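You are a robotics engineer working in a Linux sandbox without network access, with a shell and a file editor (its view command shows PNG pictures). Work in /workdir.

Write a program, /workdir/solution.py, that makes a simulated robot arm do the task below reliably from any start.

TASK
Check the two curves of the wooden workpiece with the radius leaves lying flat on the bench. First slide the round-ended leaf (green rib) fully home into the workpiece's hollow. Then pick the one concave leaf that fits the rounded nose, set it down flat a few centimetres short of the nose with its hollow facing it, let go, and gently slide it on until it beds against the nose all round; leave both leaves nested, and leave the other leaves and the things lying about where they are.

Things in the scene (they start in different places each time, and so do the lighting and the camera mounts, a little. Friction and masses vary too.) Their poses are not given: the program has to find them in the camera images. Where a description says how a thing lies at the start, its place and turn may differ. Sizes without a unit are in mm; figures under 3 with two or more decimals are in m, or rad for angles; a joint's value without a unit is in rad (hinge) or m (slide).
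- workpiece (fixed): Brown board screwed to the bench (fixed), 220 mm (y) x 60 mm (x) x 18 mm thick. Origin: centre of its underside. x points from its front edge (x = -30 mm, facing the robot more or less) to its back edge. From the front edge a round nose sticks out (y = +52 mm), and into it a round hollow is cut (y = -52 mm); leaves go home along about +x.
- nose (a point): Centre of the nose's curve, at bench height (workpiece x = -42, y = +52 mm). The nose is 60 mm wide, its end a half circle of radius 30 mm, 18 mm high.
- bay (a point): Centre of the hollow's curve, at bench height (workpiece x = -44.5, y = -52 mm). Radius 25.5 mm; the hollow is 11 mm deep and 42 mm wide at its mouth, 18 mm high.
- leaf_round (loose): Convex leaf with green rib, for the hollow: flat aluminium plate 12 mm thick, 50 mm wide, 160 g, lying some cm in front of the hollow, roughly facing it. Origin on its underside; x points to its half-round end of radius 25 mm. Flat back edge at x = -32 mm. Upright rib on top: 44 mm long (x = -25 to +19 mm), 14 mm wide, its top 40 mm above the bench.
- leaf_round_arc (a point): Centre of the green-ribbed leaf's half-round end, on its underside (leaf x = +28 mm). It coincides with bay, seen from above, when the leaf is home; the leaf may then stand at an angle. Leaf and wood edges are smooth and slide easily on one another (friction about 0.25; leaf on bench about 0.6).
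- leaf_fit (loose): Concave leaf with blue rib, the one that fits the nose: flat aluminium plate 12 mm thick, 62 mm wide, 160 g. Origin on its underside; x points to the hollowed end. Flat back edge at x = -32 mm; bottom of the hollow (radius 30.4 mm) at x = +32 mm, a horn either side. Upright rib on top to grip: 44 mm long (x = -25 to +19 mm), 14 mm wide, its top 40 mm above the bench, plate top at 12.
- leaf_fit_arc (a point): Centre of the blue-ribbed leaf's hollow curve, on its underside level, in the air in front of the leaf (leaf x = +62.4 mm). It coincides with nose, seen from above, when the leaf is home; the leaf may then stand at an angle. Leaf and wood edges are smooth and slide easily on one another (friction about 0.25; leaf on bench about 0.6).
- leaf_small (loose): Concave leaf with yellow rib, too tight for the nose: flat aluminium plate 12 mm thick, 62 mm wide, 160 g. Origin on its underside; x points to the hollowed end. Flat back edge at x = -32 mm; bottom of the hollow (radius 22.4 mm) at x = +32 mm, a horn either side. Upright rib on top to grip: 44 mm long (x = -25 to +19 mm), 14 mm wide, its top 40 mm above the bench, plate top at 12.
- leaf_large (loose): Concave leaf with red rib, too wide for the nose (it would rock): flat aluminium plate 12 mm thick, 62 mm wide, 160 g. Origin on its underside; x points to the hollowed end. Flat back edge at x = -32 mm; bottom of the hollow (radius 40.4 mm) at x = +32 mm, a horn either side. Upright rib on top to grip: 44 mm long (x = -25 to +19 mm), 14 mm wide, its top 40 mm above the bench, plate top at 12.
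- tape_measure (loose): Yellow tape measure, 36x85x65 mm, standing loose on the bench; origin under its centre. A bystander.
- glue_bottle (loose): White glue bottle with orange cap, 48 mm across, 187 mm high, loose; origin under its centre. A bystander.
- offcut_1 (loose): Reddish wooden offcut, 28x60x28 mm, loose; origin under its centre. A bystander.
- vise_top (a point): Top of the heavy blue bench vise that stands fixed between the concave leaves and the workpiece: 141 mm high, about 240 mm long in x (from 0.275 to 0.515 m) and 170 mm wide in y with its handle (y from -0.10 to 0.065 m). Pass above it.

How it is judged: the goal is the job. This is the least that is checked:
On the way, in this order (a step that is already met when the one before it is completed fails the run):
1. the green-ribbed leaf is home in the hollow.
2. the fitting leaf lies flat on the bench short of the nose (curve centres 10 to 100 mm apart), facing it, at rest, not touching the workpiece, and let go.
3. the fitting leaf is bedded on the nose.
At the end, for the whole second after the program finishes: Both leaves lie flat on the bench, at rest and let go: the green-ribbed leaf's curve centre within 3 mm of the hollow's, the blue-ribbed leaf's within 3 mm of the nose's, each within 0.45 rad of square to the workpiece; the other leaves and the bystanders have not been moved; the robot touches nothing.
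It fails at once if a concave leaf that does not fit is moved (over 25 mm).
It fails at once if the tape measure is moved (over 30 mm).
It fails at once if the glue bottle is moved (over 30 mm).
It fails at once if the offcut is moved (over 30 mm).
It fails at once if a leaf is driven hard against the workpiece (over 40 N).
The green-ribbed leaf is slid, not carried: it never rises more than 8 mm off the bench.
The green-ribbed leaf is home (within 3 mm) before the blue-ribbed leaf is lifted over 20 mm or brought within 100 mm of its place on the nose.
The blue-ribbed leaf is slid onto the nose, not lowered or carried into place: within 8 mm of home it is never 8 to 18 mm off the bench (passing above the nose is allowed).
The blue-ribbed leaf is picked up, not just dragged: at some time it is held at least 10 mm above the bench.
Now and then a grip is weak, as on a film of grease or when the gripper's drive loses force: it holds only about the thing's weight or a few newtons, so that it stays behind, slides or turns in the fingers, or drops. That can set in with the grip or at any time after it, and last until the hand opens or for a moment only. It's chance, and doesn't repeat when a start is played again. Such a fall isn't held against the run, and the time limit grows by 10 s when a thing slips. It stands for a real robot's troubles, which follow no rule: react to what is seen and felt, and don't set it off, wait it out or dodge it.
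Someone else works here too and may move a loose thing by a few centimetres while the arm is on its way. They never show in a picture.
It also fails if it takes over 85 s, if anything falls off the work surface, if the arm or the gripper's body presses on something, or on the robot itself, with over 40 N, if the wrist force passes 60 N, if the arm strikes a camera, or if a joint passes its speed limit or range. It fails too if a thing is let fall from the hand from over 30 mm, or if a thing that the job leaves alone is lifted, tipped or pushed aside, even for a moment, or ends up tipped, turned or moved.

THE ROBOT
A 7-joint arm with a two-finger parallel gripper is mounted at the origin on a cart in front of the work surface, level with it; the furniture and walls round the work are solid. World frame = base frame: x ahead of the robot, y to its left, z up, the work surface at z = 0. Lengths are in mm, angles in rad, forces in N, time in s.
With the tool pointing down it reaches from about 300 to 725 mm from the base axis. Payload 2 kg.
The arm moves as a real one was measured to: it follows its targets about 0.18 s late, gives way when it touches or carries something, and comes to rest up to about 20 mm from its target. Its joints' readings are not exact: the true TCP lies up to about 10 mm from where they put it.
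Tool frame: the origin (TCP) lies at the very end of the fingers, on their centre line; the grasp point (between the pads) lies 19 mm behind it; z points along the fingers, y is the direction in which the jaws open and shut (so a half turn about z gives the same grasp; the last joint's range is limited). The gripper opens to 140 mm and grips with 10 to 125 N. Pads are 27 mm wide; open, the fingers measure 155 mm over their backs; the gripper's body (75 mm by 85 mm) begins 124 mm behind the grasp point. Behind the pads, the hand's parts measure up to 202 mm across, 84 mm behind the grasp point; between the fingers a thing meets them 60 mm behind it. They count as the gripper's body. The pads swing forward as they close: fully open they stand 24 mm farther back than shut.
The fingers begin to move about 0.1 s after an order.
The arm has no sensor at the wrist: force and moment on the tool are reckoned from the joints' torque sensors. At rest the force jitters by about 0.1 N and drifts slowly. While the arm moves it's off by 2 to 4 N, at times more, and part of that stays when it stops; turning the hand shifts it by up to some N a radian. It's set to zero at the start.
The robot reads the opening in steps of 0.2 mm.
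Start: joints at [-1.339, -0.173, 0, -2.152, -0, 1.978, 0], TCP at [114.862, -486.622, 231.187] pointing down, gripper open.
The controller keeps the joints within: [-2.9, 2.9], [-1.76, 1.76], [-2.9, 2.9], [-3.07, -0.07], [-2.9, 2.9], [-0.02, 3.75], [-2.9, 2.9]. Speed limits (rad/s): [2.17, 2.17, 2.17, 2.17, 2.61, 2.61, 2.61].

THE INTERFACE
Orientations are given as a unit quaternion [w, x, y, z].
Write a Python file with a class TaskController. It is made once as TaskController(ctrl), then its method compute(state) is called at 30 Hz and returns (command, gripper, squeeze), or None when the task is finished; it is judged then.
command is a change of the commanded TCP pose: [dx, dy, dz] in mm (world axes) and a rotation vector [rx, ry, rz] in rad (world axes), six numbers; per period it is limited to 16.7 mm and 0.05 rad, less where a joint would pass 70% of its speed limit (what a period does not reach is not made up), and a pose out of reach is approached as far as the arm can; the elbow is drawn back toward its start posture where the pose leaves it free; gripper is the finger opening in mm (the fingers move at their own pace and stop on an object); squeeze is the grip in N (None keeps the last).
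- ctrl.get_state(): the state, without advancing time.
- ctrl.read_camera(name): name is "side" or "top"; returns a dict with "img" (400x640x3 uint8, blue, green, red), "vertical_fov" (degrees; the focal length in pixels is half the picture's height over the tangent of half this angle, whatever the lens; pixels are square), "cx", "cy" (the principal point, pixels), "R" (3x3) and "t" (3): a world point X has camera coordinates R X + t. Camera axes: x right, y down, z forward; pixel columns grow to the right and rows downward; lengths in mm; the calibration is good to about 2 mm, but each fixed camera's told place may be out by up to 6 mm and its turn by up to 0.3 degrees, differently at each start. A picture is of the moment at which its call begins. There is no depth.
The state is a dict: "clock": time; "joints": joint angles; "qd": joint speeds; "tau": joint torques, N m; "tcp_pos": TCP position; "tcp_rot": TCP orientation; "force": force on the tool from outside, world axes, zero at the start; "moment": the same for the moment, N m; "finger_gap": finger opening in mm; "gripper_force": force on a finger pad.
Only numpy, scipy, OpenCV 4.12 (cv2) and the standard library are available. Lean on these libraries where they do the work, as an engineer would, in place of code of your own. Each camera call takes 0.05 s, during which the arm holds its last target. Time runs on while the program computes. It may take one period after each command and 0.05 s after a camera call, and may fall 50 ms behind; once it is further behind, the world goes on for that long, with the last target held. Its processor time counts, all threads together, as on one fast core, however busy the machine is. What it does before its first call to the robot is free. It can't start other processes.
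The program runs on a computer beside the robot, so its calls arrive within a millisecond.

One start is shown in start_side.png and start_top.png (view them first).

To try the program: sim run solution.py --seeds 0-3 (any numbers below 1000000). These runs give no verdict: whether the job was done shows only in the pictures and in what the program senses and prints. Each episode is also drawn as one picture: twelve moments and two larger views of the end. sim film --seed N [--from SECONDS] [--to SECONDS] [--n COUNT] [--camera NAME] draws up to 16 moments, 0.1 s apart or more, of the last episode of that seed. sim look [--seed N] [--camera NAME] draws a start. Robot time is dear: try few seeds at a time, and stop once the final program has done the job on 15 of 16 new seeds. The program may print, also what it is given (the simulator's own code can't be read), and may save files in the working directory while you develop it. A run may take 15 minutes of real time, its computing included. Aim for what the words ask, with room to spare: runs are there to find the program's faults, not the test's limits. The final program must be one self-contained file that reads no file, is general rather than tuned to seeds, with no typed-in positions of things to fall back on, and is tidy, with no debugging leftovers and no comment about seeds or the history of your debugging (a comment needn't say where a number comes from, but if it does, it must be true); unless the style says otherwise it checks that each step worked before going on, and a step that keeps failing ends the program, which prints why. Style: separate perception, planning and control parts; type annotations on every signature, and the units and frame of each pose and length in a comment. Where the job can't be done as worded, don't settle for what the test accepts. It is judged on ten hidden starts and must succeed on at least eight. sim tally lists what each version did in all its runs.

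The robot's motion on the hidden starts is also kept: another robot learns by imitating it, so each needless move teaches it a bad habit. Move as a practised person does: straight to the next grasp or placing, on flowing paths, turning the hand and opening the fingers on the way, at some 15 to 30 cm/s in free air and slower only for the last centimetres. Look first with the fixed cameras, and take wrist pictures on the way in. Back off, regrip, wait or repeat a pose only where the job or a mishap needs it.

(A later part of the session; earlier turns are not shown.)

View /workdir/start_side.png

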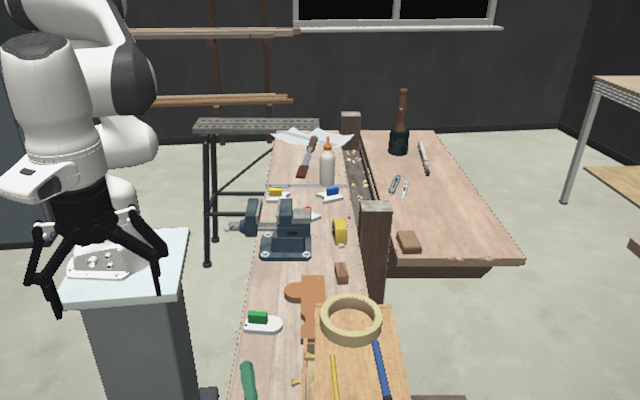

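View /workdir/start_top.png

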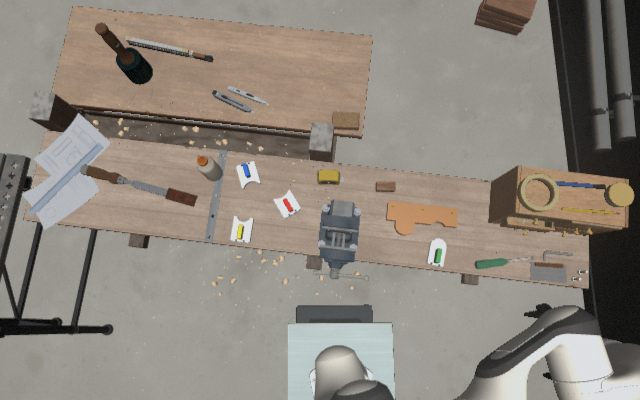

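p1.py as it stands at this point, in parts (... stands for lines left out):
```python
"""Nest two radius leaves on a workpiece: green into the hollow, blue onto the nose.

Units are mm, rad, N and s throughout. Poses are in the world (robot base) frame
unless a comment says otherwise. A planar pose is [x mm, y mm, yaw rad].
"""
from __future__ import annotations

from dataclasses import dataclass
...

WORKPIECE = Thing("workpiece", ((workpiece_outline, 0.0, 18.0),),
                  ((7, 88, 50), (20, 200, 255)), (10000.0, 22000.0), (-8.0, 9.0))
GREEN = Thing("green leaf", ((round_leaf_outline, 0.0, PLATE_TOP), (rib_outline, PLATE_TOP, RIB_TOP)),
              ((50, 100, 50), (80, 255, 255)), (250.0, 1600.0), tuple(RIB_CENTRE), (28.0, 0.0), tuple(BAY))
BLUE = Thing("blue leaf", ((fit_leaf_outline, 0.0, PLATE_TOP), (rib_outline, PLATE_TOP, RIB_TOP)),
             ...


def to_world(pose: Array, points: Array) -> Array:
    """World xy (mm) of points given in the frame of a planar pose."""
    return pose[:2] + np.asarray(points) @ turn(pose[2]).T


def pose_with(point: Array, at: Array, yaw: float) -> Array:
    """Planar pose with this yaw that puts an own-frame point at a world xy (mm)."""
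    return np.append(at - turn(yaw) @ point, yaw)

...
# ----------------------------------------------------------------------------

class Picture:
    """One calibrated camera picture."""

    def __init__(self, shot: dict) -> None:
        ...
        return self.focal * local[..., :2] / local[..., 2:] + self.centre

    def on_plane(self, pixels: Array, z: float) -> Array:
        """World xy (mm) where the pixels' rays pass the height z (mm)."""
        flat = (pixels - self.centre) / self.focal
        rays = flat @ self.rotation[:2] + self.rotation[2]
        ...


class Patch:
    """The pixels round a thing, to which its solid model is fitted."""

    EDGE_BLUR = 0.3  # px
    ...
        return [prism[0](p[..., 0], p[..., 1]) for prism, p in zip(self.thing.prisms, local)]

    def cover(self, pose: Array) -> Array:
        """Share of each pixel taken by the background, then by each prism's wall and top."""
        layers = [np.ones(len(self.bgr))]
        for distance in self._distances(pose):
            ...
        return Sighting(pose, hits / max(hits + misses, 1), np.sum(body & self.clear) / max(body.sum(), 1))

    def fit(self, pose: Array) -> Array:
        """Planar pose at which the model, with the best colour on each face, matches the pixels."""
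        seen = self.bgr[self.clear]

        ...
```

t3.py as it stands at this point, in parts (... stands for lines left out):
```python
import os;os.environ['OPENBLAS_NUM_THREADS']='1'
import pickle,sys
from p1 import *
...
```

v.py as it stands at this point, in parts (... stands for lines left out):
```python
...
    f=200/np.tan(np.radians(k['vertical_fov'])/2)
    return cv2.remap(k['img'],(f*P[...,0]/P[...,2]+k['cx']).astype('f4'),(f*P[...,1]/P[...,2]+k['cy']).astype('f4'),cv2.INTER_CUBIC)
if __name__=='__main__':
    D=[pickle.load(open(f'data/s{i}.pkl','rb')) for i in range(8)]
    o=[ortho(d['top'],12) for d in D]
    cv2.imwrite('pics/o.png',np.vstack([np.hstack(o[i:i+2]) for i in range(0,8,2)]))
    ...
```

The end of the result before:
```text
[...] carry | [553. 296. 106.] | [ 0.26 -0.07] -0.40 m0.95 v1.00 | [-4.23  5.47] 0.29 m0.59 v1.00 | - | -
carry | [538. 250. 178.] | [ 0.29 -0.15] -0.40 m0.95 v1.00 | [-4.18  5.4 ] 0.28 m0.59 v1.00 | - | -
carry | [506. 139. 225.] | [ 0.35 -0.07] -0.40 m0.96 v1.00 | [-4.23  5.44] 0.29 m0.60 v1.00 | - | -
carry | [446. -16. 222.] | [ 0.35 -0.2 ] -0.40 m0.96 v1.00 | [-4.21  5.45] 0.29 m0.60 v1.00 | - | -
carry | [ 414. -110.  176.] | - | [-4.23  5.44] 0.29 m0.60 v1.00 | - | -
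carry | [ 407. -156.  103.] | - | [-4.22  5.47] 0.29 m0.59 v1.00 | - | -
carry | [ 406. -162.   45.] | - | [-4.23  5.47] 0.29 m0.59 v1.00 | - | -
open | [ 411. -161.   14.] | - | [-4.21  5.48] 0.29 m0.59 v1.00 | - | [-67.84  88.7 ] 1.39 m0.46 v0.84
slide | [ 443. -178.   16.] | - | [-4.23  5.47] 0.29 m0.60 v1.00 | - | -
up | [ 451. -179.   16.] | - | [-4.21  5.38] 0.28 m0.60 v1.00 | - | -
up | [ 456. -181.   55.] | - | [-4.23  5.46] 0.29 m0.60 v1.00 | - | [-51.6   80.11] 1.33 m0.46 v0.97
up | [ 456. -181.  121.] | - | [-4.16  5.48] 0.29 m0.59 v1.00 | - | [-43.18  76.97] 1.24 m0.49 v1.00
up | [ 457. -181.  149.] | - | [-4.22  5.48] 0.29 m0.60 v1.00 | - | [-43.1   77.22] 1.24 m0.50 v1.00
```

```bash
cd /workdir; cat > id2.py <<'E'
import pickle,numpy as np
from scipy.optimize import least_squares
np.set_printoptions(precision=3,suppress=True,linewidth=200)
L,I=pickle.load(open('data/e_a44c31.pkl','rb'))
t=np.array([l[1]['clock'] for l in L]);P=np.array([l[1]['tcp_pos'] for l in L]);C=np.array([l[3] for l in L])
def plant(x,v,u,m,d,f,h):
    v2=(m*v+h*(u-x));v=np.sign(v2)*max(abs(v2)-h*f,0)/(m+h*d);return x+v*h,v
def res(p,k):
    m,d,f,tau=p;r=[]
    for a,b in((0.2,5.2),(11.7,17.2),(18.3,24.1)):
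        s=(t>=a)&(t<=b);tt=np.arange(a,b+.01,.005);tz=np.c_[t,t+1/30-1e-4].ravel();u=np.interp(tt-tau,tz,np.c_[np.roll(C[:,k],1),C[:,k]].ravel());x=P[s,k][0];v=0;X=[]
        for ui in u: X.append(x);x,v=plant(x,v,ui,m,d,f,.005)
        r.append(np.interp(t[s],tt,X)-P[s,k])
    return np.concatenate(r)
M=[]
for k in range(3):
    r=least_squares(res,[.01,.17,4,.02],args=(k,),x_scale=[.01,.1,3,.02],bounds=(0,np.inf),diff_step=1e-2);print(k,r.x,r.fun.std());M.append(r.x)
M.append([.02,.16,5,.04])
def sim(p,kp,kd,ki,lag):
    m,d,f,tau=p;ref=lambda t:200*(lambda u:u*u*(3-2*u))(np.clip(t/1.4,0,1));x=v=I=e0=0;U=[0];T=[0];X=[];E=[]
    for n in range(90):
        tn=n/30;r=ref(tn-lag);e=r-x;I+=ki*e/30;U.append(ref(tn)+kp*e+kd*(e-e0)*30+I);T.append(tn+1/30);e0=e;X.append(x);E.append(e)
        for j in range(7): x,v=plant(x,v,np.interp(tn+j/210-tau,T,U),m,d,f,1/210)
    return np.abs(E).max(),max(X)-200,E[52],E[-1]
for g in[(0,0,0),(1,0,0),(1,.1,0),(1.5,.15,0),(2,.2,0),(2,.3,0),(3,.3,0),(1.5,.15,2)]:
    print(g,*[np.round(sim(p,*g,.19),1) for p in M])
E
python3 id2.py
```

```text
0 [0.006 0.12  2.368 0.076] 5.429843428219235
1 [0.007 0.112 1.6   0.077] 2.8036504261998503
2 [0.012 0.17  0.    0.047] 2.8184563301818804
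(0, 0, 0) [11.1 -1.9  1.9  1.9] [ 8.9 -0.7  0.7  0.7] [13.4  0.8 -0.6 -0. ] [18.  -0.6  0.6  0.6]
(1, 0, 0) [ 6.1  0.4 -0.4 -0.4] [ 5.2  0.8 -0.8 -0.8] [ 7.   2.1 -1.7 -0. ] [11.6  1.8 -1.8 -1.8]
(1, 0.1, 0) [ 6.4  0.3 -0.3 -0.3] [ 5.5  1.1 -0.7  0.2] [ 6.8  1.2 -0.7  0. ] [ 9.3  0.7 -0.7 -0.7]
(1.5, 0.15, 0) [ 109.5  109.5   13.9 -109.5] [ 184.8  178.3   13.8 -178.3] [ 5.6  1.2 -0.3 -0. ] [ 7.7  0.7 -0.7 -0.7]
(2, 0.2, 0) [10310.6 10310.6   162.5  -672.3] [ 19022.   19022.     231.3 -18372.6] [ 5.1  1.   0.4 -0.3] [ 6.7  0.6 -0.6 -0.6]
(2, 0.3, 0) [984233.3 433868.3   -913.3 639475.4] [1627985.2  675227.4     237.5 1627985.2] [ 35.1  35.1  -6.5 -12.9] [ 6.5  0.8 -0.5 -0.5]
(3, 0.3, 0) [10373136.2  3868613.1      469.4 10373136.2] [8291228.6 6960195.2    4243.5 8291228.6] [ 579.6  579.6  -30.3 -579.6] [6.3 3.7 1.3 0.1]
(1.5, 0.15, 2) [ 103.8  103.8    9.7 -103.8] [196.6 136.5   7.3 -71.2] [ 4.6  3.8 -2.8 -0.8] [ 7.5  4.  -4.  -1.8]
```

```bash
cd /workdir; cat > solution.py <<'E'
"""Nest two radius leaves on a workpiece: green into the hollow, blue onto the nose.

Units are mm, rad, N and s. Poses are in the world (robot base) frame unless a
comment says otherwise. A planar pose is [x mm, y mm, yaw rad]. A hand pose is
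[x mm, y mm, z mm, yaw rad] of the TCP, pointing down, with the tool's x axis along yaw.
"""
from collections import deque
from typing import Any, Callable, Generator, NamedTuple, Optional

import cv2
import numpy as np
from scipy.interpolate import BPoly, make_interp_spline
from scipy.optimize import least_squares
from scipy.spatial.transform import Rotation
from scipy.special import expit

cv2.setNumThreads(1)

Array = np.ndarray
Outline = Callable[[Array, Array], Array]  # own-frame x, y (mm) -> signed distance to the edge (mm)
Steps = Generator[None, None, Any]         # a routine that yields once per control period


class Mishap(Exception):
    """A step went wrong and can be tried again."""


class GiveUp(Exception):
    """The job cannot be finished."""


# ----------------------------------------------------------------------------
# Geometry
# ----------------------------------------------------------------------------

RIB_CENTRE = (-3.0, 0.0)  # mm, leaf frame
RIB_WIDTH = 14.0          # mm
RIB_TOP = 40.0            # mm above the leaf's underside
PLATE_TOP = 12.0          # mm above the leaf's underside
VISE_LOW = np.array([275.0, -100.0])  # mm, world: corners of the fixed vise's stated extent
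VISE_HIGH = np.array([515.0, 65.0])
VISE_TOP = 141.0          # mm, world z


def box(x: Array, y: Array, back: float, front: float, half_width: float) -> Array:
    """Signed distance (mm) to a rectangle from x = back to front, centred on y = 0."""
    return np.maximum(np.maximum(back - x, x - front), np.abs(y) - half_width)


def rib_outline(x: Array, y: Array) -> Array:
    """A leaf's rib (mm, leaf frame)."""
    return box(x, y, -25.0, 19.0, RIB_WIDTH / 2)


def round_leaf_outline(x: Array, y: Array) -> Array:
    """The convex leaf's plate (mm, leaf frame)."""
    return np.maximum(np.hypot(np.maximum(x - 28.0, 0.0), y) - 25.0, -32.0 - x)


def fit_leaf_outline(x: Array, y: Array) -> Array:
    """The fitting concave leaf's plate (mm, leaf frame)."""
    return np.maximum(box(x, y, -32.0, 46.0, 31.0), 30.4 - np.hypot(x - 62.4, y))


def workpiece_outline(x: Array, y: Array) -> Array:
    """The board with its nose and hollow (mm, workpiece frame)."""
    nose = np.maximum(np.hypot(np.minimum(x + 42.0, 0.0), y - 52.0) - 30.0, x)
    solid = np.minimum(box(x, y, -30.0, 30.0, 110.0), nose)
    return np.maximum(solid, 25.5 - np.hypot(x + 44.5, y + 52.0))


class Thing(NamedTuple):
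    name: str
    prisms: tuple[tuple[Outline, float, float], ...]  # outline, bottom and top z (mm); lowest first
    radius: float                       # mm about the origin that holds the whole thing
    hsv_low: tuple[int, int, int]       # colour of the top prism
    hsv_high: tuple[int, int, int]
    colour_area: tuple[float, float]    # mm^2, least and most that this colour shows
    colour_centre: tuple[float, float]  # mm, own frame
    arc: tuple[float, float] = (0.0, 0.0)   # a leaf's curve centre, mm, leaf frame
    seat: tuple[float, float] = (0.0, 0.0)  # where that belongs, mm, workpiece frame


RIB = (rib_outline, PLATE_TOP, RIB_TOP)
WORKPIECE = Thing("workpiece", ((workpiece_outline, 0.0, 18.0),), 120.0,
                  (7, 90, 50), (20, 200, 255), (10000.0, 22000.0), (-8.0, 9.0))
GREEN = Thing("green leaf", ((round_leaf_outline, 0.0, PLATE_TOP), RIB), 56.0,
              (50, 90, 50), (80, 255, 255), (250.0, 2200.0), RIB_CENTRE, (28.0, 0.0), (-44.5, -52.0))
BLUE = Thing("blue leaf", ((fit_leaf_outline, 0.0, PLATE_TOP), RIB), 56.0,
             (105, 110, 70), (125, 255, 255), (250.0, 2200.0), RIB_CENTRE, (62.4, 0.0), (-42.0, 52.0))


def wrap(angle: float) -> float:
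    """The same angle in [-pi, pi)."""
    return (angle + np.pi) % (2 * np.pi) - np.pi


def bearing(pose: Array) -> float:
    """Direction (rad) of a world position from the robot's base."""
    return float(np.arctan2(pose[1], pose[0]))


def turn(yaw: float) -> Array:
    """Planar rotation matrix; its columns are the turned x and y axes."""
    return np.array([[np.cos(yaw), -np.sin(yaw)], [np.sin(yaw), np.cos(yaw)]])


def to_world(pose: Array, points: Any) -> Array:
    """World xy (mm) of points given in the frame of a planar pose."""
    return pose[:2] + np.asarray(points) @ turn(pose[2]).T


def to_local(pose: Array, points: Array) -> Array:
    """World xy points (mm) in the frame of a planar pose."""
    return (points - pose[:2]) @ turn(pose[2])


def pose_with(point: Any, at: Array, yaw: float) -> Array:
    """Planar pose with this yaw that puts an own-frame point at a world xy (mm)."""
    return np.append(at - turn(yaw) @ point, yaw)


def clearance(thing: Thing, pose: Array, points: Array) -> float:
    """Least distance (mm) from the thing at a planar pose to world xy points."""
    return float(np.min(thing.prisms[0][0](*to_local(pose, points).T), initial=np.inf))


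# ----------------------------------------------------------------------------
# Perception
# ----------------------------------------------------------------------------

class Picture:
    """One calibrated camera picture."""

    def __init__(self, shot: dict) -> None:
        self.bgr = shot["img"]
        self.hsv = cv2.cvtColor(self.bgr, cv2.COLOR_BGR2HSV)
        self.rotation = np.asarray(shot["R"], float)                # world to camera
        self.eye = -self.rotation.T @ np.asarray(shot["t"], float)  # mm, world
        self.focal = self.bgr.shape[0] / 2 / np.tan(np.radians(shot["vertical_fov"]) / 2)  # px
        self.centre = np.array([shot["cx"], shot["cy"]])            # px

    def project(self, point: Array) -> Array:
        """Pixel (column, row) of a world point (mm)."""
        local = self.rotation @ (point - self.eye)
        return self.focal * local[:2] / local[2] + self.centre

    def on_plane(self, pixels: Array, z: float) -> Array:
        """World xy (mm) where the pixels' rays pass the height z (mm)."""
        rays = (pixels - self.centre) / self.focal @ self.rotation[:2] + self.rotation[2]
        return self.eye[:2] + rays[..., :2] * (z - self.eye[2]) / rays[..., 2:]

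    def pixel_size(self, point: Array) -> float:
        """Width (mm) of a pixel at a world point (mm)."""
        return float((point - self.eye) @ self.rotation[2] / self.focal)


class Sighting(NamedTuple):
    pose: Array     # planar pose, world
    match: float    # share of the unhidden pixels that look as the model says
    visible: float  # share of the thing that nothing dark (fingers, vise) hides


UNSEEN = Sighting(np.zeros(3), 0.0, 0.0)


class Patch:
    """The pixels round a thing, to which its solid model is fitted."""

    EDGE_BLUR = 0.3  # px

    def __init__(self, picture: Picture, thing: Thing, pose: Array, lift: float, margin: float) -> None:
        """Take the pixels within margin (mm) of the thing at a planar pose, lift mm above the bench."""
        self.thing = thing
        middle = np.append(pose[:2], lift + thing.prisms[0][2])  # mm, world
        size = picture.pixel_size(middle)
        self.blur = self.EDGE_BLUR * size       # mm
        reach = (thing.radius + margin) / size  # px
        low, high = (np.clip(picture.project(middle) + r, 0, picture.bgr.shape[1::-1]).astype(int)
                     for r in (-reach, reach))
        pixels = np.mgrid[low[0]:high[0], low[1]:high[1]].reshape(2, -1).T
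        # Each pixel's ray at several heights of each prism: world xy, mm.
        self.cuts = [np.linspace(picture.on_plane(pixels, lift + bottom), picture.on_plane(pixels, lift + top),
                                 2 + int((top - bottom) / 7.0)) for _, bottom, top in thing.prisms]
        near = np.vstack(self._distances(pose)).min(0) < margin
        self.cuts = [cut[:, near] for cut in self.cuts]
        columns, rows = pixels[near].T
        self.bgr = picture.bgr[rows, columns].astype(float)
        hsv = picture.hsv[rows, columns]
        self.coloured = np.all((hsv >= thing.hsv_low) & (hsv <= thing.hsv_high), 1)
        self.metal = (hsv[:, 1] < 26) & (hsv[:, 2] > 160)
        self.unhidden = (hsv[:, 2] > 60) | self.coloured

    def _distances(self, pose: Array) -> list[Array]:
        """Signed distances (mm) of the rays from each prism, per height and pixel."""
        local = [to_local(pose, cut) for cut in self.cuts]
        return [prism[0](p[..., 0], p[..., 1]) for prism, p in zip(self.thing.prisms, local)]

    def _cover(self, pose: Array) -> Array:
        """Share of each pixel taken by the background, then by each prism's wall and top."""
        layers = [np.ones(len(self.bgr))]
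        for distance in self._distances(pose):
            whole, top = expit(-distance.min(0) / self.blur), expit(-distance[-1] / self.blur)
            layers = [layer * (1 - whole) for layer in layers] + [whole - top, top]
        return np.stack(layers, 1)

    def judge(self, pose: Array) -> Sighting:
        """How well the pixels' colours bear out a planar pose."""
        cover = self._cover(pose)
        faces = [(cover[:, -2:].sum(1) > 0.8, self.coloured)]
        if RIB in self.thing.prisms:
            faces.append((cover[:, 2] > 0.8, self.metal))
        body, outside = cover[:, 0] < 0.5, cover[:, 0] > 0.9
        hits = sum(np.sum(face & seen) for face, seen in faces)
        misses = sum(np.sum(np.where(seen, outside, face) & self.unhidden) for face, seen in faces)
        return Sighting(pose, hits / max(hits + misses, 1), np.sum(body & self.unhidden) / max(body.sum(), 1))

    def fit(self, pose: Array) -> Array:
        """Planar pose at which the model, with the best colour on each face, matches the pixels."""
        seen = self.bgr[self.unhidden]

        def residual(trial: Array) -> Array:
            cover = self._cover(trial)[self.unhidden]
            colours = np.linalg.solve(cover.T @ cover + 0.01 * np.eye(cover.shape[1]), cover.T @ seen)
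            return (cover @ colours - seen).ravel()

        if len(seen) == 0:
            return pose
        return least_squares(residual, pose, x_scale=[1.0, 1.0, 0.03], loss="soft_l1", f_scale=12.0,
                             ftol=1e-3, max_nfev=10).x


def refine(picture: Picture, thing: Thing, guesses: list[Sighting], lift: float) -> Sighting:
    """Fit the thing, lift mm above the bench, starting from the best of the guesses."""
    best = max(guesses, key=lambda guess: guess.match, default=UNSEEN)
    if best.match < 0.25:
        return UNSEEN
    for margin in (14.0, 8.0):  # mm
        patch = Patch(picture, thing, best.pose, lift, margin)
        best = patch.judge(patch.fit(best.pose))
    return best


def search(picture: Picture, thing: Thing) -> Sighting:
    """Find a thing lying anywhere within the arm's reach, from the blobs of its colour."""
    _, bottom, top = thing.prisms[-1]
    height = 0.4 * bottom + 0.6 * top  # mm
    _, _, stats, centres = cv2.connectedComponentsWithStats(cv2.inRange(picture.hsv, thing.hsv_low, thing.hsv_high))
    guesses = []
    for blob in 1 + np.flatnonzero(stats[1:, cv2.CC_STAT_AREA] >= 15):
        at = picture.on_plane(centres[blob], height)  # mm, world
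        area = stats[blob, cv2.CC_STAT_AREA] * picture.pixel_size(np.append(at, height)) ** 2
        if thing.colour_area[0] < area < thing.colour_area[1] and np.hypot(*at) < 780.0:
            patch = Patch(picture, thing, pose_with(thing.colour_centre, at, 0.0), 0.0, 0.6 * thing.radius)
            guesses += [patch.judge(pose_with(thing.colour_centre, at, yaw))
                        for yaw in np.linspace(-np.pi, np.pi, 20, endpoint=False)]
    return refine(picture, thing, guesses, 0.0)


def search_near(picture: Picture, leaf: Thing, pose: Array, lift: float) -> Sighting:
    """Find a leaf, perhaps half hidden by the fingers, near a planar pose and lift mm above the bench."""
    patch = Patch(picture, leaf, pose, lift, 30.0)
    shifts = np.mgrid[-24:25:8, -16:17:8].reshape(2, -1).T  # mm, leaf frame
    return refine(picture, leaf, [patch.judge(np.append(at, pose[2])) for at in to_world(pose, shifts)], lift)


class Scene:
    """Where the things are, as planar world poses in the top camera's calibration.

    The arm hides from the top camera whatever it works on. The side camera then
    takes over, tied to the top one by the leaves that both have seen.
    """

    TOP_MATCH = 0.85
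    SIDE_MATCH = 0.75

    def __init__(self, ctrl: Any) -> None:
        self.ctrl = ctrl
        self.ties: list[tuple[Array, Array]] = []  # the same planar pose from the top and from the side
        self.leaves: dict[Thing, Array] = {}
        top, side = self._picture("top"), self._picture("side")
        self.workpiece = self._find_workpiece(top)
        self.vise = self._find_vise(top)  # world xy (mm) of the points that it covers
        for leaf in (GREEN, BLUE):
            if not self._update_from_top(top, leaf):
                raise GiveUp(f"the {leaf.name} is not to be seen")
            self._tie(side, leaf)

    def _picture(self, camera: str) -> Picture:
        return Picture(self.ctrl.read_camera(camera))

    def _find_workpiece(self, top: Picture) -> Array:
        """Its wood is more saturated than the bench's, by an amount that depends on the light."""
        for saturation in (90, 105, 78, 120, 66):
            hue, _, value = WORKPIECE.hsv_low
            seen = search(top, WORKPIECE._replace(hsv_low=(hue, saturation, value)))
            if seen.match > self.TOP_MATCH:
                return seen.pose
        raise GiveUp("the workpiece is not to be seen")

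    @staticmethod
    def _find_vise(top: Picture) -> Array:
        paint = cv2.medianBlur(cv2.inRange(top.hsv, (85, 35, 25), (120, 140, 140)), 3)
        points = top.on_plane(np.argwhere(paint)[:, ::-1], PLATE_TOP)
        return points[np.all((points > VISE_LOW) & (points < VISE_HIGH), 1)]

    def _update_from_top(self, top: Picture, leaf: Thing) -> bool:
        seen = search(top, leaf)
        found = seen.match > self.TOP_MATCH and seen.visible > 0.85
        if found:
            self.leaves[leaf] = seen.pose
        return found

    def _tie(self, side: Picture, leaf: Thing) -> None:
        seen = search_near(side, leaf, self.leaves[leaf], 0.0)
        if seen.match > self.SIDE_MATCH and seen.visible > 0.85:
            self.ties.append((self.leaves[leaf], seen.pose))

    def _side_offset(self, pose: Array) -> Array:
        """What the side camera adds to a planar pose there, interpolated along its line of sight."""
        if not self.ties:
            return np.zeros(3)
        top, side = np.array(sorted(self.ties, key=lambda tie: tie[0][1])).transpose(1, 0, 2)
        return np.array([np.interp(pose[1], top[:, 1], offsets) for offsets in (side - top).T])

    def look_from_top(self, leaf: Thing) -> bool:
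        """Update a leaf's pose; False if it is hidden or does not lie flat on the bench."""
        return self._update_from_top(self._picture("top"), leaf)

    def side_view(self, leaf: Thing, near: Optional[Array] = None, lift: float = 0.0) -> Optional[Array]:
        """Planar pose of a leaf lying free, or of one in the fingers near a pose and lift mm up."""
        side = self._picture("side")
        if near is None:
            seen, least_visible = search(side, leaf), 0.85
        else:
            seen, least_visible = search_near(side, leaf, near + self._side_offset(near), lift), 0.5
        if seen.match > self.SIDE_MATCH and seen.visible > least_visible:
            return seen.pose - self._side_offset(seen.pose)
        return None

    def from_seat(self, leaf: Thing) -> Array:
        """The leaf's curve centre from its seat (mm) and its turn from square (rad), workpiece frame."""
        pose = self.leaves[leaf]
        offset = to_local(self.workpiece, to_world(pose, leaf.arc)) - leaf.seat
        return np.append(offset, wrap(pose[2] - self.workpiece[2]))

    def is_home(self, leaf: Thing) -> bool:
        x, y, skew = self.from_seat(leaf)
        return bool(np.hypot(x, y) < 2.0 and abs(skew) < 0.35)

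    def is_staged(self, leaf: Thing) -> bool:
        """Whether the leaf lies a few centimetres short of its seat, facing it."""
        x, y, skew = self.from_seat(leaf)
        return bool(-70.0 < x < -16.0 and abs(y) < min(30.0, -0.8 * x) and abs(skew) < 0.35)


# ----------------------------------------------------------------------------
# Planning
# ----------------------------------------------------------------------------

GRIP_Z = 22.0               # mm, world z of the TCP on a rib
HOVER_Z = 55.0              # mm, world z below which the hand moves straight down
HOP_Z = 110.0               # mm, world z that clears the leaves, and the side camera's view of them
CRUISE_Z = VISE_TOP + 45.0  # mm, world z of whatever hangs lowest over the vise
STANDOFF = 33.0             # mm between the curve centres where the blue leaf is set down
WRIST_RANGE = 2.65          # rad that the hand may be turned from its bearing

FREE_SPEED = 280.0    # mm/s
SLIDE_SPEED = 60.0    # mm/s
TOUCH_SPEED = 28.0    # mm/s
ACCELERATION = 700.0  # mm/s^2
TURN_SPEED = 1.25     # rad/s


def smoothstep(u: Array) -> Array:
    u = np.clip(u, 0.0, 1.0)
    return u * u * (3 - 2 * u)


def bezier(*points: Array) -> Array:
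    """Points along the Bezier curve with these control points."""
    return BPoly(np.array(points)[:, None], [0.0, 1.0])(np.linspace(0.0, 1.0, 60))


def run_length(path: Array) -> Array:
    """Distance (mm) from the start to each point of a path, strictly increasing."""
    return np.append(0.0, np.cumsum(np.linalg.norm(np.diff(path[:, :3], axis=0), axis=1) + 1e-6))


class Trajectory:
    """A path of hand poses, timed within the speed, acceleration and turning limits."""

    def __init__(self, path: Array, speed: float = FREE_SPEED, start_speed: float = 0.0,
                 end_speed: float = 0.0, creep: float = 0.0) -> None:
        """Speeds are in mm/s; the last creep mm are covered at TOUCH_SPEED."""
        self.limits = (speed, end_speed, creep)
        length = run_length(path)
        along, step = np.linspace(0.0, length[-1], max(int(length[-1] / 3.0), 12), retstep=True)  # mm
        self.path = make_interp_spline(length, path, k=1)(along)
        slope = np.gradient(self.path, step, axis=0)
        curvature = np.linalg.norm(np.gradient(slope[:, :3], step, axis=0), axis=1)  # 1/mm
        to_go = along[-1] - along
        cap = np.min([np.full(len(along), speed),
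                      np.sqrt(ACCELERATION / (curvature + 1e-9)),
                      TURN_SPEED / (np.abs(slope[:, 3]) + 1e-9),
                      TOUCH_SPEED + 4.0 * np.maximum(to_go - creep, 0.0)], 0)
        cap[[0, -1]] = start_speed, end_speed
        ramp = 2 * ACCELERATION * np.abs(along[:, None] - along)
        self.speeds = np.sqrt(np.min(cap ** 2 + ramp, 1))
        self.times = np.append(0.0, np.cumsum(2 * step / (self.speeds[1:] + self.speeds[:-1])))
        self.time = 0.0  # s covered so far

    @property
    def finished(self) -> bool:
        return self.time >= self.times[-1]

    def advance(self, seconds: float) -> Array:
        """The hand pose that much later."""
        self.time += seconds
        return np.array([np.interp(self.time, self.times, axis) for axis in self.path.T])

    def bent_to(self, goal: Array) -> "Trajectory":
        """The rest of the way, bent to end at another hand pose before the last descent."""
        rest = np.vstack([self.advance(0.0), self.path[:-1][self.times[:-1] > self.time], self.path[-1]])
        length = run_length(rest)
        share = smoothstep(length / max(length[-1] - (HOVER_Z - goal[2]), 0.3 * length[-1]))
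        speed, end_speed, creep = self.limits
        return Trajectory(rest + share[:, None] * (goal - rest[-1]), speed,
                          np.interp(self.time, self.times, self.speeds), end_speed, creep)


def hand_yaw(yaw: float, at: Array) -> float:
    """The hand's yaw (rad) nearest to the wanted one that the wrist allows at a world position."""
    return bearing(at) + float(np.clip(wrap(yaw - bearing(at)), -WRIST_RANGE, WRIST_RANGE))


def grip_pose(leaf_pose: Array, hand_offset: Array) -> Array:
    """Hand pose on a leaf's rib. Any turn that the wrist lacks, the closing jaws give the leaf."""
    at = to_world(leaf_pose, RIB_CENTRE) + hand_offset  # mm, world
    return np.array([*at, GRIP_Z, hand_yaw(leaf_pose[2], at)])


def plan_transfer(start: Array, goal: Array, hang: float = 0.0) -> Array:
    """An arch between two hand poses, above the vise if need be; a load hangs hang mm below the TCP."""
    def at_height(pose: Array, z: float) -> Array:
        return np.array([pose[0], pose[1], z])

    def corner(pose: Array) -> float:
        """Horizontal length (mm) over which the arch may be rounded and still clear the vise."""
        room = max(VISE_LOW[1] - pose[1], pose[1] - VISE_HIGH[1]) - BLUE.radius
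        return min(max(2.0 * room, 45.0), span / 2)

    hover = at_height(goal, max(goal[2], HOVER_Z))
    span = np.linalg.norm(goal[:2] - start[:2])  # mm
    low_y, high_y = sorted((start[1], goal[1]))
    if span > 60.0 and low_y < VISE_HIGH[1] and high_y > VISE_LOW[1]:
        ahead = np.append(goal[:2] - start[:2], 0.0) / span
        up, over = at_height(start, CRUISE_Z + hang), at_height(goal, CRUISE_Z + hang)
        arch = np.vstack([bezier(start[:3], up, up + ahead * corner(start)),
                          bezier(over - ahead * corner(goal), over, hover)])
    else:
        height = max(hover[2], min(HOVER_Z + span, HOP_Z) + hang)
        arch = bezier(start[:3], at_height(start, max(start[2], height)), at_height(goal, height), hover)
    points = np.vstack([arch, goal[:3]])
    length = run_length(points)
    along = np.linspace(0.0, length[-1], 600)
    # The hand turns only once it is above the things on the bench.
    rise, descent = (np.clip(HOP_Z - 25.0 - pose[2], 0.0, 0.35 * length[-1]) for pose in (start, goal))
    progress = np.clip((along - rise) / (length[-1] - rise - descent), 0.0, 1.0)
    turned = np.cumsum(np.minimum(np.minimum(progress, 1 - progress), 0.12))
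    yaw = start[3] + (goal[3] - start[3]) * turned / turned[-1]
    return np.column_stack([make_interp_spline(length, points, k=1)(along), yaw])


def plan_staging(scene: Scene) -> Array:
    """Planar pose for the blue leaf, short of the nose and facing it, clear of vise and green leaf."""
    nose = to_world(scene.workpiece, BLUE.seat)  # mm, world
    green_edge = to_world(scene.leaves[GREEN], np.linspace((-32.0, 25.0), (28.0, 25.0), 7))  # mm, world

    def pose(skew: float) -> Array:
        return pose_with((BLUE.arc[0] + STANDOFF, 0.0), nose, scene.workpiece[2] + skew)

    def merit(skew: float) -> float:
        """Room (mm) beside the leaf, the tall vise needing more of it, less a little for being askew."""
        room = min(clearance(BLUE, pose(skew), scene.vise) - 10.0, clearance(BLUE, pose(skew), green_edge), 25.0)
        return room - 10.0 * abs(skew)

    return pose(max(np.linspace(-0.22, 0.22, 23), key=merit))


def plan_slide(scene: Scene, leaf: Thing, hand: Array) -> tuple[Array, Array, float]:
    """Plan sliding a leaf, held at a hand pose, to just short of its seat.

    Returns the hand poses, the world xy direction in which to push on, and the mm then left.
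    """
    x, y, skew = scene.from_seat(leaf)
    askew = abs(y) > 5.0  # too far to the side for the curves to guide the leaf in
    left = 12.0 if askew else float(np.clip(-x - 1.0, 0.0, 10.0))
    line_up = max((left - x) / 2, left + 8.0 * askew)  # mm short of the seat
    offsets = bezier(np.array([x, y]), np.array([-line_up, 0.0]), np.array([-left, 0.0]))  # mm, workpiece frame
    turns = (np.clip(skew, -0.08, 0.08) - skew) * smoothstep(np.linspace(0.0, 1.0, len(offsets)))
    pose = scene.leaves[leaf]
    arc_to_hand = hand[:2] - to_world(pose, leaf.arc)  # mm, world axes
    path = [[*(arc + turn(angle) @ arc_to_hand), hand[2], hand[3] + angle]
            for arc, angle in zip(to_world(scene.workpiece, offsets + leaf.seat), turns)]
    return np.array(path), turn(scene.workpiece[2])[:, 0], left


def plan_viewpoints(hidden: Array, hand: Array) -> list[Array]:
    """Hand poses, the better first, that leave the top camera a view of a world position (mm)."""
    inward = -1.0 if hidden[1] > 0 else 1.0
    spots = [470.0 * turn(bearing(hidden) + swing * inward)[:, 0] for swing in (0.6, 1.0)]
    return [np.array([*spot, CRUISE_Z + 20.0, hand[3] + bearing(spot) - bearing(hand)]) for spot in spots]


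# ----------------------------------------------------------------------------
# Control
# ----------------------------------------------------------------------------

PERIOD = 1 / 30   # s
OPEN_GAP = 64.0   # mm, to reach for a rib
LOOSE_GAP = 38.0  # mm, to let go of one
SQUEEZE = 50.0    # N
ATTEMPTS = 4


class Arm:
    """Makes the soft, late arm follow a wanted hand pose, and keeps what it lately felt."""

    LAG = 0.19       # s
    GAIN = 0.8       # share of the tracking error that is added to the command
    TRIM_RATE = 2.5  # 1/s, integral action against joint friction in slow free motion
    MAX_TRIM = 20.0  # mm
    MAX_STEP = 16.0  # mm per period
    MAX_TURN = 0.049  # rad per period

    def __init__(self, state: dict) -> None:
        self.state = state
        self.elapsed = PERIOD  # s since the last command
        self.commanded_position, self.commanded_rotation = self.position, self.rotation  # world
        self.target = np.append(self.position, bearing(self.rotation.apply([1.0, 0.0, 0.0])))  # hand pose
        self.trim = np.zeros(3)  # mm, world axes
        self.in_contact = False
        self.gap = OPEN_GAP      # mm, commanded
        self.history: deque[dict] = deque(maxlen=20)
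        self._remember()

    @property
    def clock(self) -> float:
        return self.state["clock"]

    @property
    def position(self) -> Array:
        """TCP, mm, world."""
        return np.array(self.state["tcp_pos"], float)

    @property
    def rotation(self) -> Rotation:
        return Rotation.from_quat(self.state["tcp_rot"], scalar_first=True)

    @property
    def holds_rib(self) -> bool:
        return abs(self.state["finger_gap"] - RIB_WIDTH) < 4.0

    def _remember(self) -> None:
        self.history.append({**self.state, "target": self.target.copy()})

    def earlier(self, key: str, seconds: float) -> Array:
        """An entry of the state, or the target, as it was that long ago."""
        times = [record["clock"] for record in self.history]
        values = np.array([record[key] for record in self.history])
        return np.array([np.interp(self.clock - seconds, times, axis) for axis in values.T])

    def change(self, key: str, seconds: float) -> Array:
        """How much an entry of the state has changed over the last seconds."""
        return self.state[key] - self.earlier(key, seconds)

    def relax(self) -> None:
        """Stop pressing: want the hand where it is."""
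        self.target = np.append(self.position, self.target[3])
        for record in self.history:
            record["target"] = self.target.copy()

    def sense(self, state: dict) -> None:
        self.elapsed = float(np.clip(state["clock"] - self.clock, PERIOD, 2 * PERIOD))
        self.state = state

    def command(self) -> tuple[Array, float, float]:
        """This period's pose change (mm, rad; world axes), finger opening (mm) and squeeze (N)."""
        def pointing_down(yaw: float) -> Rotation:
            return Rotation.from_euler("xz", [np.pi, yaw])

        def limited(vector: Array, limit: float) -> Array:
            return vector * limit / max(np.linalg.norm(vector), limit)

        self._remember()
        due = self.earlier("target", self.LAG)  # the hand pose that should be reached by now
        error = due[:3] - self.position
        if not self.in_contact:
            slow = np.linalg.norm(self.target[:3] - due[:3]) < 150.0 * self.LAG
            drift = limited(error, 5.0) * [1.0, 1.0, 0.5] if slow else -0.5 * self.trim
            self.trim = limited(self.trim + self.TRIM_RATE * PERIOD * drift, self.MAX_TRIM)
        tilt = limited((pointing_down(due[3]) * self.rotation.inv()).as_rotvec(), 0.1)
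        position = self.target[:3] + self.trim + self.GAIN * limited(error, 20.0)
        rotation = Rotation.from_rotvec(self.GAIN * tilt) * pointing_down(self.target[3])
        step = limited(position - self.commanded_position, self.MAX_STEP)
        twist = limited((rotation * self.commanded_rotation.inv()).as_rotvec(), self.MAX_TURN)
        self.commanded_position = self.commanded_position + step
        self.commanded_rotation = Rotation.from_rotvec(twist) * self.commanded_rotation
        return np.concatenate([step, twist]), self.gap, SQUEEZE


class Job:
    """The steps of the task, each checked, and tried again after a mishap."""

    def __init__(self, arm: Arm, scene: Scene) -> None:
        self.arm = arm
        self.scene = scene
        self.hand_offset = np.zeros(2)  # mm, world axes: the arm's reading less the cameras' at the workpiece
        self.blue_lifted = False

    def run(self) -> Steps:
        yield from self.persist(self.nest, GREEN)
        yield from self.persist(self.fetch, BLUE)
        yield from self.persist(self.nest, BLUE)
        yield from self.rise()
        for leaf in (BLUE, GREEN):
            yield from self.persist(self.confirm, leaf)
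            print(f"{leaf.name} seen {np.hypot(*self.scene.from_seat(leaf)[:2]):.1f} mm from home")

    def persist(self, step: Callable[[Thing], Steps], leaf: Thing) -> Steps:
        """Do a step; after a mishap let go, find the leaf afresh and try again."""
        for attempt in range(1, ATTEMPTS + 1):
            try:
                return (yield from step(leaf))
            except Mishap as mishap:
                print(f"{self.arm.clock:.1f} s, {leaf.name}, attempt {attempt}: {mishap}")
            yield from self.let_go()
            yield from self.rise()
            yield from self.find(leaf)
        raise GiveUp(f"step '{step.__name__}' failed {ATTEMPTS} times on the {leaf.name}")

    # Steps

    def nest(self, leaf: Thing) -> Steps:
        """Take the leaf by its rib, slide it home and let go."""
        if self.scene.is_home(leaf):
            return
        if self.arm.position[2] > HOVER_Z:
            yield from self.reach(leaf)
        yield from self.grip()
        self.measure_grip(leaf)
        yield from self.slide(leaf)
        seen = self.scene.side_view(leaf, self.scene.leaves[leaf])
        if seen is not None:
            self.scene.leaves[leaf] = seen
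        short = -self.scene.from_seat(leaf)[0]  # mm
        if short > 4.0:
            raise Mishap(f"it stopped {short:.0f} mm short of home")
        yield from self.let_go()

    def fetch(self, leaf: Thing) -> Steps:
        """Pick the leaf up, set it down short of its seat and let go, the fingers still round its rib."""
        if self.blue_lifted and self.scene.is_staged(leaf):
            return
        yield from self.reach(leaf)
        if self.scene.look_from_top(GREEN) and not self.scene.is_home(GREEN):
            yield from self.rise()
            yield from self.persist(self.confirm, GREEN)
            yield from self.reach(leaf)
        yield from self.grip()
        yield from self.carry(leaf)
        yield from self.let_go()
        seen = self.scene.side_view(leaf, self.scene.leaves[leaf])
        if seen is None:
            raise Mishap("it is not seen lying where it was set down")
        self.scene.leaves[leaf] = seen
        if not self.scene.is_staged(leaf):
            raise Mishap("it does not lie in front of its seat")
        goal = grip_pose(seen, self.hand_offset)
        if np.linalg.norm(goal[:3] - self.arm.position) > 14.0:
            self.arm.in_contact = False
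            yield from self.follow(Trajectory(np.array([self.arm.target, goal]), SLIDE_SPEED))
        yield from self.wait(0.3)

    def confirm(self, leaf: Thing) -> Steps:
        """Check that the leaf is home, from above if the side view leaves a doubt; nest it again if not."""
        seen = self.scene.side_view(leaf, self.scene.leaves[leaf])
        if seen is not None:
            self.scene.leaves[leaf] = seen
            if self.scene.is_home(leaf):
                return
        yield from self.find_from_top(leaf)
        if not self.scene.is_home(leaf):
            yield from self.nest(leaf)
            yield from self.find_from_top(leaf)
            if not self.scene.is_home(leaf):
                raise Mishap("it does not stay home")

    # Looking

    def find(self, leaf: Thing) -> Steps:
        """Find a leaf again, without moving if the side camera sees it well."""
        seen = self.scene.side_view(leaf)
        if seen is None:
            yield from self.find_from_top(leaf)
        else:
            self.scene.leaves[leaf] = seen
        if clearance(leaf, self.scene.leaves[leaf], self.scene.vise) < -10.0:
            raise GiveUp(f"the {leaf.name} lies on the vise")

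    def find_from_top(self, leaf: Thing) -> Steps:
        """Swing the arm out of the top camera's way and find the leaf."""
        if self.scene.look_from_top(leaf):
            return
        for viewpoint in plan_viewpoints(self.scene.leaves[leaf], self.arm.target):
            yield from self.follow(Trajectory(plan_transfer(self.arm.target, viewpoint)))
            if self.scene.look_from_top(leaf):
                return
        raise GiveUp(f"the {leaf.name} is not seen lying flat on the bench")

    def has_moved(self, leaf: Thing) -> bool:
        """Glance at the leaf that the hand is heading for, with the camera that can see it."""
        before = self.scene.leaves[leaf]
        if abs(bearing(self.arm.position) - bearing(before)) > 0.33:
            self.scene.look_from_top(leaf)
            seen, noise = self.scene.leaves[leaf], 3.0  # mm
        else:
            seen, noise = self.scene.side_view(leaf), 8.0
        if seen is None or max(np.hypot(*(seen - before)[:2]), leaf.radius * abs(wrap(seen[2] - before[2]))) < noise:
            return False
        self.scene.leaves[leaf] = seen
        print(f"{self.arm.clock:.1f} s: the {leaf.name} has been moved")
        return True

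    def measure_grip(self, leaf: Thing) -> None:
        """See where the jaws have centred the leaf, which also shows how far the arm reads to the side."""
        yaw = self.arm.target[3]
        expected = pose_with(RIB_CENTRE, self.arm.position[:2] - self.hand_offset, yaw)
        seen = self.scene.side_view(leaf, expected)
        rib = to_world(expected if seen is None else seen, RIB_CENTRE)  # mm, world
        self.scene.leaves[leaf] = pose_with(RIB_CENTRE, rib, yaw)
        across = turn(yaw)[:, 1]
        self.hand_offset = across * (across @ (self.arm.position[:2] - rib))

    # Moves

    def wait(self, seconds: float, until: Callable[[], bool] = lambda: False) -> Steps:
        end = self.arm.clock + seconds
        while self.arm.clock < end and not until():
            yield

    def advance(self, trajectory: Trajectory) -> Steps:
        """One period along a trajectory."""
        self.arm.target = trajectory.advance(self.arm.elapsed)
        yield
        if np.linalg.norm(self.arm.change("force", 0.4)) > 20.0:
            raise Mishap("the hand ran into something")

    def follow(self, trajectory: Trajectory) -> Steps:
        while not trajectory.finished:
            yield from self.advance(trajectory)

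    def rise(self) -> Steps:
        """Lift the open hand clear of the leaves."""
        self.arm.in_contact = False
        start = self.arm.target
        if start[2] < HOP_Z - 5.0:
            trajectory = Trajectory(np.array([start, [start[0], start[1], HOP_Z, start[3]]]))
            while not trajectory.finished:
                self.arm.target = trajectory.advance(self.arm.elapsed)
                yield

    def reach(self, leaf: Thing) -> Steps:
        """Bring the open fingers down either side of the rib, following the leaf if it is moved."""
        arm = self.arm
        arm.in_contact = False
        goal = grip_pose(self.scene.leaves[leaf], self.hand_offset)
        trajectory = Trajectory(plan_transfer(arm.target, goal))
        glance_at = arm.clock + 0.6
        while not trajectory.finished:
            yield from self.advance(trajectory)
            if arm.target[2] > RIB_TOP:
                arm.gap = OPEN_GAP
            near = np.linalg.norm(arm.position - goal[:3])  # mm
            if near < 40.0 and arm.change("force", 0.3)[2] > 7.0:
                if arm.position[2] > RIB_TOP - 13.0:
                    raise Mishap("a finger came down on something")
                arm.relax()
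                arm.target[2] += 8.0  # off the plate, with room for the pads to swing forward
                break
            if arm.clock > glance_at and 45.0 < near < 450.0:
                glance_at = arm.clock + 0.3
                if self.has_moved(leaf):
                    goal = grip_pose(self.scene.leaves[leaf], self.hand_offset)
                    trajectory = trajectory.bent_to(goal)
        yield from self.wait(0.8, lambda: np.linalg.norm(arm.position - arm.target[:3]) < 3.0)

    def grip(self) -> Steps:
        arm = self.arm
        arm.gap, arm.in_contact = 0.0, True
        yield from self.wait(0.9, lambda: arm.state["finger_gap"] < RIB_WIDTH + 1.0)
        yield from self.wait(0.12)
        if not arm.holds_rib:
            raise Mishap(f"the fingers closed to {arm.state['finger_gap']:.0f} mm, not on the rib")
        arm.relax()

    def let_go(self) -> Steps:
        """Take the load off the hand, then open it until it touches nothing."""
        arm = self.arm
        arm.relax()
        yield from self.wait(0.12)
        arm.gap = max(arm.gap, LOOSE_GAP)
        yield from self.wait(1.0, lambda: arm.state["finger_gap"] > LOOSE_GAP - 2.0)
        for _ in range(15):
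            if arm.state["gripper_force"] < 0.3:
                break
            arm.target[2] += 0.6  # the fingertips still rest on the plate
            yield

    def carry(self, leaf: Thing) -> Steps:
        """Carry the held leaf to the staging place and lower it until the bench takes its weight."""
        arm = self.arm
        overshoot = 14.0  # mm by which the bench may read higher or lower at the far end
        held_z = arm.position[2]
        staging = plan_staging(self.scene)
        goal = grip_pose(staging, self.hand_offset)
        goal[2] = held_z - overshoot
        trajectory = Trajectory(plan_transfer(arm.target, goal, GRIP_Z), creep=overshoot + 4.0)
        grip_checked = False
        while not trajectory.finished:
            yield from self.advance(trajectory)
            lift = arm.position[2] - held_z  # mm
            expected = pose_with(RIB_CENTRE, arm.position[:2] - self.hand_offset, arm.target[3])
            self.scene.leaves[leaf] = expected
            if not arm.holds_rib:
                raise Mishap("it slipped out of the fingers")
            self.blue_lifted |= lift > 45.0
            arriving = np.linalg.norm(arm.position[:2] - goal[:2]) < 40.0 and arm.target[2] < arm.position[2]
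            if arriving and lift < 100.0 and not grip_checked:
                grip_checked = True
                seen = self.scene.side_view(leaf, expected, lift)
                along = turn(staging[2])[:, 0]
                # Only x is taken from the side view: its y depends on the uncertain height.
                off_centre = 0.0 if seen is None else (seen[0] - expected[0]) / along[0]  # mm along the rib
                if abs(off_centre) > 5.0:
                    goal[:2] -= off_centre * along
                    trajectory = trajectory.bent_to(goal)
            stopped = arm.change("tcp_pos", 0.07)[2] > -0.07 * TOUCH_SPEED / 2
            if arriving and lift < 45.0 and stopped and arm.change("force", 0.4)[2] > 4.0:
                return
        raise Mishap("the bench was not felt under it")

    def slide(self, leaf: Thing) -> Steps:
        """Slide the held leaf along the bench until the workpiece stops it."""
        arm = self.arm
        seat_lead = 12.0  # mm by which the target may lead the stopped hand: a push of under 10 N
        arm.target[2] -= 1.5  # keeps the leaf's weight on the bench
        path, ahead, left = plan_slide(self.scene, leaf, arm.target)
        yield from self.follow(Trajectory(path, SLIDE_SPEED, end_speed=TOUCH_SPEED))
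        across = turn(np.pi / 2) @ ahead
        free_force = np.array(arm.state["force"][:2])  # N, world axes
        yaw = self.scene.leaves[leaf][2] + path[-1, 3] - path[0, 3]
        mouth = to_world(self.scene.workpiece, leaf.seat) - left * ahead  # mm, world: the arc at the path's end
        deadline = arm.clock + 4.0
        while arm.clock < deadline:
            moved = arm.position[:2] - path[-1, :2]  # mm, world axes
            self.scene.leaves[leaf] = pose_with(leaf.arc, mouth + moved, yaw)
            if moved @ ahead > left + 9.0:
                raise Mishap("the fingers slid along the rib")
            lead = arm.target[:2] - arm.position[:2]
            pressing = lead @ ahead > seat_lead or (free_force - arm.state["force"][:2]) @ ahead > 14.0
            if pressing and np.linalg.norm(arm.change("tcp_pos", 0.3)[:2]) < 0.4:
                return
            if not pressing:
                arm.target[:2] += ahead * TOUCH_SPEED * PERIOD
            if moved @ ahead > left - 8.0:
                arm.target[:2] -= across * (lead @ across) * 3.0 * PERIOD  # lets the curves centre the leaf
            yield
        raise Mishap("it did not come to rest against the workpiece")


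class TaskController:
    """Runs the job, one control period per call."""

    def __init__(self, ctrl: Any) -> None:
        self.arm = Arm(ctrl.get_state())
        self.steps = self._work(ctrl)

    def _work(self, ctrl: Any) -> Steps:
        try:
            yield from Job(self.arm, Scene(ctrl)).run()
        except (GiveUp, Mishap) as reason:
            print(f"Stopped: {reason}")

    def compute(self, state: dict) -> Optional[tuple[Array, float, float]]:
        self.arm.sense(state)
        try:
            next(self.steps)
        except StopIteration:
            return None
        return self.arm.command()
E
cat > devtail.py <<'E'

import pickle,hashlib
_TC=TaskController
class Spy:
    def __init__(s,c): s.c=c;s.im=[];s.tag=''
    def get_state(s): return s.c.get_state()
    def read_camera(s,n):
        st=s.c.get_state();k=s.c.read_camera(n);s.im.append([s.tag,n,st,k,[]]);return k
_ref=refine
def refine(picture,thing,guesses,lift):
    r=_ref(picture,thing,guesses,lift);SPY.im[-1][4].append((thing.name,lift,tuple(r)));return r
_run=Job.run
def run(s):
    yield from _run(s)
    np.set_printoptions(precision=2,suppress=True)
    print('END',round(s.arm.clock,1),'side',s.scene.from_seat(GREEN),s.scene.from_seat(BLUE),'ho',s.hand_offset,'ties',len(s.scene.ties))
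    for l in(BLUE,GREEN): yield from s.find_from_top(l)
    print('TOP',s.scene.from_seat(GREEN),s.scene.from_seat(BLUE))
Job.run=run
class TaskController(_TC):
    def __init__(s,c):
        global SPY
        SPY=Spy(c);s.log=[];super().__init__(SPY)
    def compute(s,st):
        try: r=super().compute(st)
        except Exception:
            import traceback;print(traceback.format_exc());r=None
        g=s.steps;n=[]
        while g is not None: n.append(g.gi_code.co_name);g=g.gi_yieldfrom
        SPY.tag='/'.join(x for x in n if x not in('_work','run','persist','advance'))
        s.log.append((SPY.tag,st,s.arm.target.copy(),s.arm.commanded_position.copy(),s.arm.earlier('target',.19),s.arm.trim.copy()))
        if r is None:
            h=hashlib.md5(np.round(SPY.im[0][3]['t'],3).tobytes()).hexdigest()[:6]
            pickle.dump((s.log,SPY.im),open(f'data/d_{h}.pkl','wb'));print(h)
        return r
E
cat > l2.py <<'E'
import pickle,sys,numpy as np
from scipy.spatial.transform import Rotation as R
np.set_printoptions(precision=1,suppress=True,linewidth=200,floatmode='fixed')
L,I=pickle.load(open(f'data/d_{sys.argv[1]}.pkl','rb'))
if len(sys.argv)>2:
  a,b,n=map(float,sys.argv[2:5])
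  for tag,st,ref,cmd,old,trim in L[::int(n)]:
    if a<=st['clock']<=b: print('%.2f'%st['clock'],tag,st['tcp_pos'],'e',old[:3]-st['tcp_pos'],'tr',trim,'F',st['force'],'r',((R.from_quat(st['tcp_rot'],scalar_first=True)*R.from_euler('xz',[np.pi,old[3]]).inv()).as_rotvec()*1000).astype(int),'%.1f %.0f q7 %.2f'%(st['finger_gap'],st['gripper_force'],st['joints'][6]))
else:
  for tag,n,st,k,rs in I:
    print('%.2f'%st['clock'],tag,n,st['tcp_pos'],*['| %s %.0f %s %.2f m%.2f v%.2f'%(a[:5],l,r[0][:2],r[0][2],r[1],r[2]) for a,l,r in rs])
E
cat > t4.py <<'E'
import os;os.environ['OPENBLAS_NUM_THREADS']='1'
import pickle,sys,time
from solution import *
np.set_printoptions(precision=2,suppress=True,linewidth=250)
class C:
    def __init__(s,d): s.d=d
    def read_camera(s,n): return s.d[n]
for i in range(8):
    d=pickle.load(open(f'data/s{i}.pkl','rb'));s=Scene(C(d));st=plan_staging(s);S=Picture(d['side'])
    g=grip_pose(s.leaves[BLUE],0);T=Trajectory(plan_transfer(g,grip_pose(st,0),22))
    print(i,[b-a for a,b in s.ties],[(round(search(S,l).match,2).item() if search(S,l).match else 0,round(float(search_near(S,l,s.leaves[l],0).match),2)) for l in(GREEN,BLUE)],'skew %.2f clear %.0f T %.1f'%(st[2]-s.workpiece[2],clearance(BLUE,st,s.vise),T.times[-1]),s.vise.min(0),s.vise.max(0))
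L,I=pickle.load(open('data/e_a44c31.pkl','rb'));c=C({'top':I[0][2],'side':I[0][4]});s=Scene(c)
for i in(6,7,8,11,29,30,31,32,36):
    tag,_,_,st,S=I[i];l=GREEN if i<12 else BLUE;t=time.process_time()
    p=pose_with(RIB_CENTRE,st['tcp_pos'][:2],-.4);r=search_near(Picture(S),l,p,st['tcp_pos'][2]-16 if tag=='carry' else 0);t=time.process_time()-t
    s.leaves[l]=r.pose-s._side_offset(r.pose);print(i,tag,s.leaves[l]-p,s.from_seat(l),'%.2f %.2f %.3f'%(r.match,r.visible,t))
E
python3 t4.py
```

```text
0 [array([-4.86,  1.36, -0.02]), array([-7.04,  1.54, -0.02])] [(0.92, 0.92), (0.86, 0.86)] skew 0.00 clear 55 T 3.5 [319.96 -63.8 ] [513.67  56.6 ]
1 [array([  6.58, -11.54,  -0.03]), array([  6.74, -14.07,  -0.01])] [(0.92, 0.92), (0.86, 0.86)] skew 0.00 clear 100 T 3.5 [312.35 -43.07] [500.02  63.35]
2 [array([-2.31,  5.89, -0.01])] [(0.91, 0.91), (0, 0.0)] skew 0.20 clear 29 T 3.0 [323.14 -64.02] [512.18  57.68]
3 [array([ 2.08,  3.41, -0.01]), array([ 2.25, -6.34, -0.01])] [(0.94, 0.92), (0.89, 0.89)] skew 0.00 clear 98 T 3.3 [315.41 -70.76] [512.38  52.05]
4 [] [(0.7, 0.7), (0, 0.34)] skew 0.00 clear 64 T 3.1 [311.99 -61.33] [512.4   62.34]
5 [array([-1.04,  2.12, -0.02]), array([-2.8 ,  8.99,  0.01])] [(0.94, 0.94), (0.8, 0.8)] skew 0.00 clear 114 T 3.4 [318.16 -63.65] [514.1   60.72]
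6 [array([ 3.88,  9.27, -0.01]), array([ 8.57, 11.96,  0.  ])] [(0.92, 0.92), (0.93, 0.93)] skew 0.00 clear 55 T 3.4 [318.79 -65.09] [488.45  56.88]
7 [array([-4.08,  5.08, -0.03]), array([-1.8 ,  7.82,  0.03])] [(0.92, 0.92), (0.84, 0.82)] skew 0.00 clear 84 T 3.9 [316.29 -66.25] [512.86  59.93]
6 down [-0.65  0.27  0.04] [-38.93   9.08   0.09] 0.91 0.70 0.051
7 close [1.53 4.57 0.03] [-38.5   12.94   0.08] 0.93 0.77 0.058
8 slide [1.13 5.37 0.01] [0.38 0.04 0.06] 0.91 0.78 0.056
11 toB [-14.98  -0.22   0.01] [0.16 0.59 0.05] 0.91 1.00 0.054
29 carry [-2.77  5.32 -0.07] [-37.79   5.73  -0.02] 0.90 0.78 0.057
30 carry [-3.43  5.38 -0.05] [-37.25   0.33  -0.  ] 0.91 0.78 0.053
31 open [-2.48  7.5  -0.06] [-32.98   5.58  -0.01] 0.89 0.72 0.057
32 slide [-5.9   6.99 -0.06] [ 0.31  2.25 -0.01] 0.90 0.78 0.057
36 up [-18.88  11.77  -0.1 ] [ 0.26  0.82 -0.06] 0.91 1.00 0.058
```

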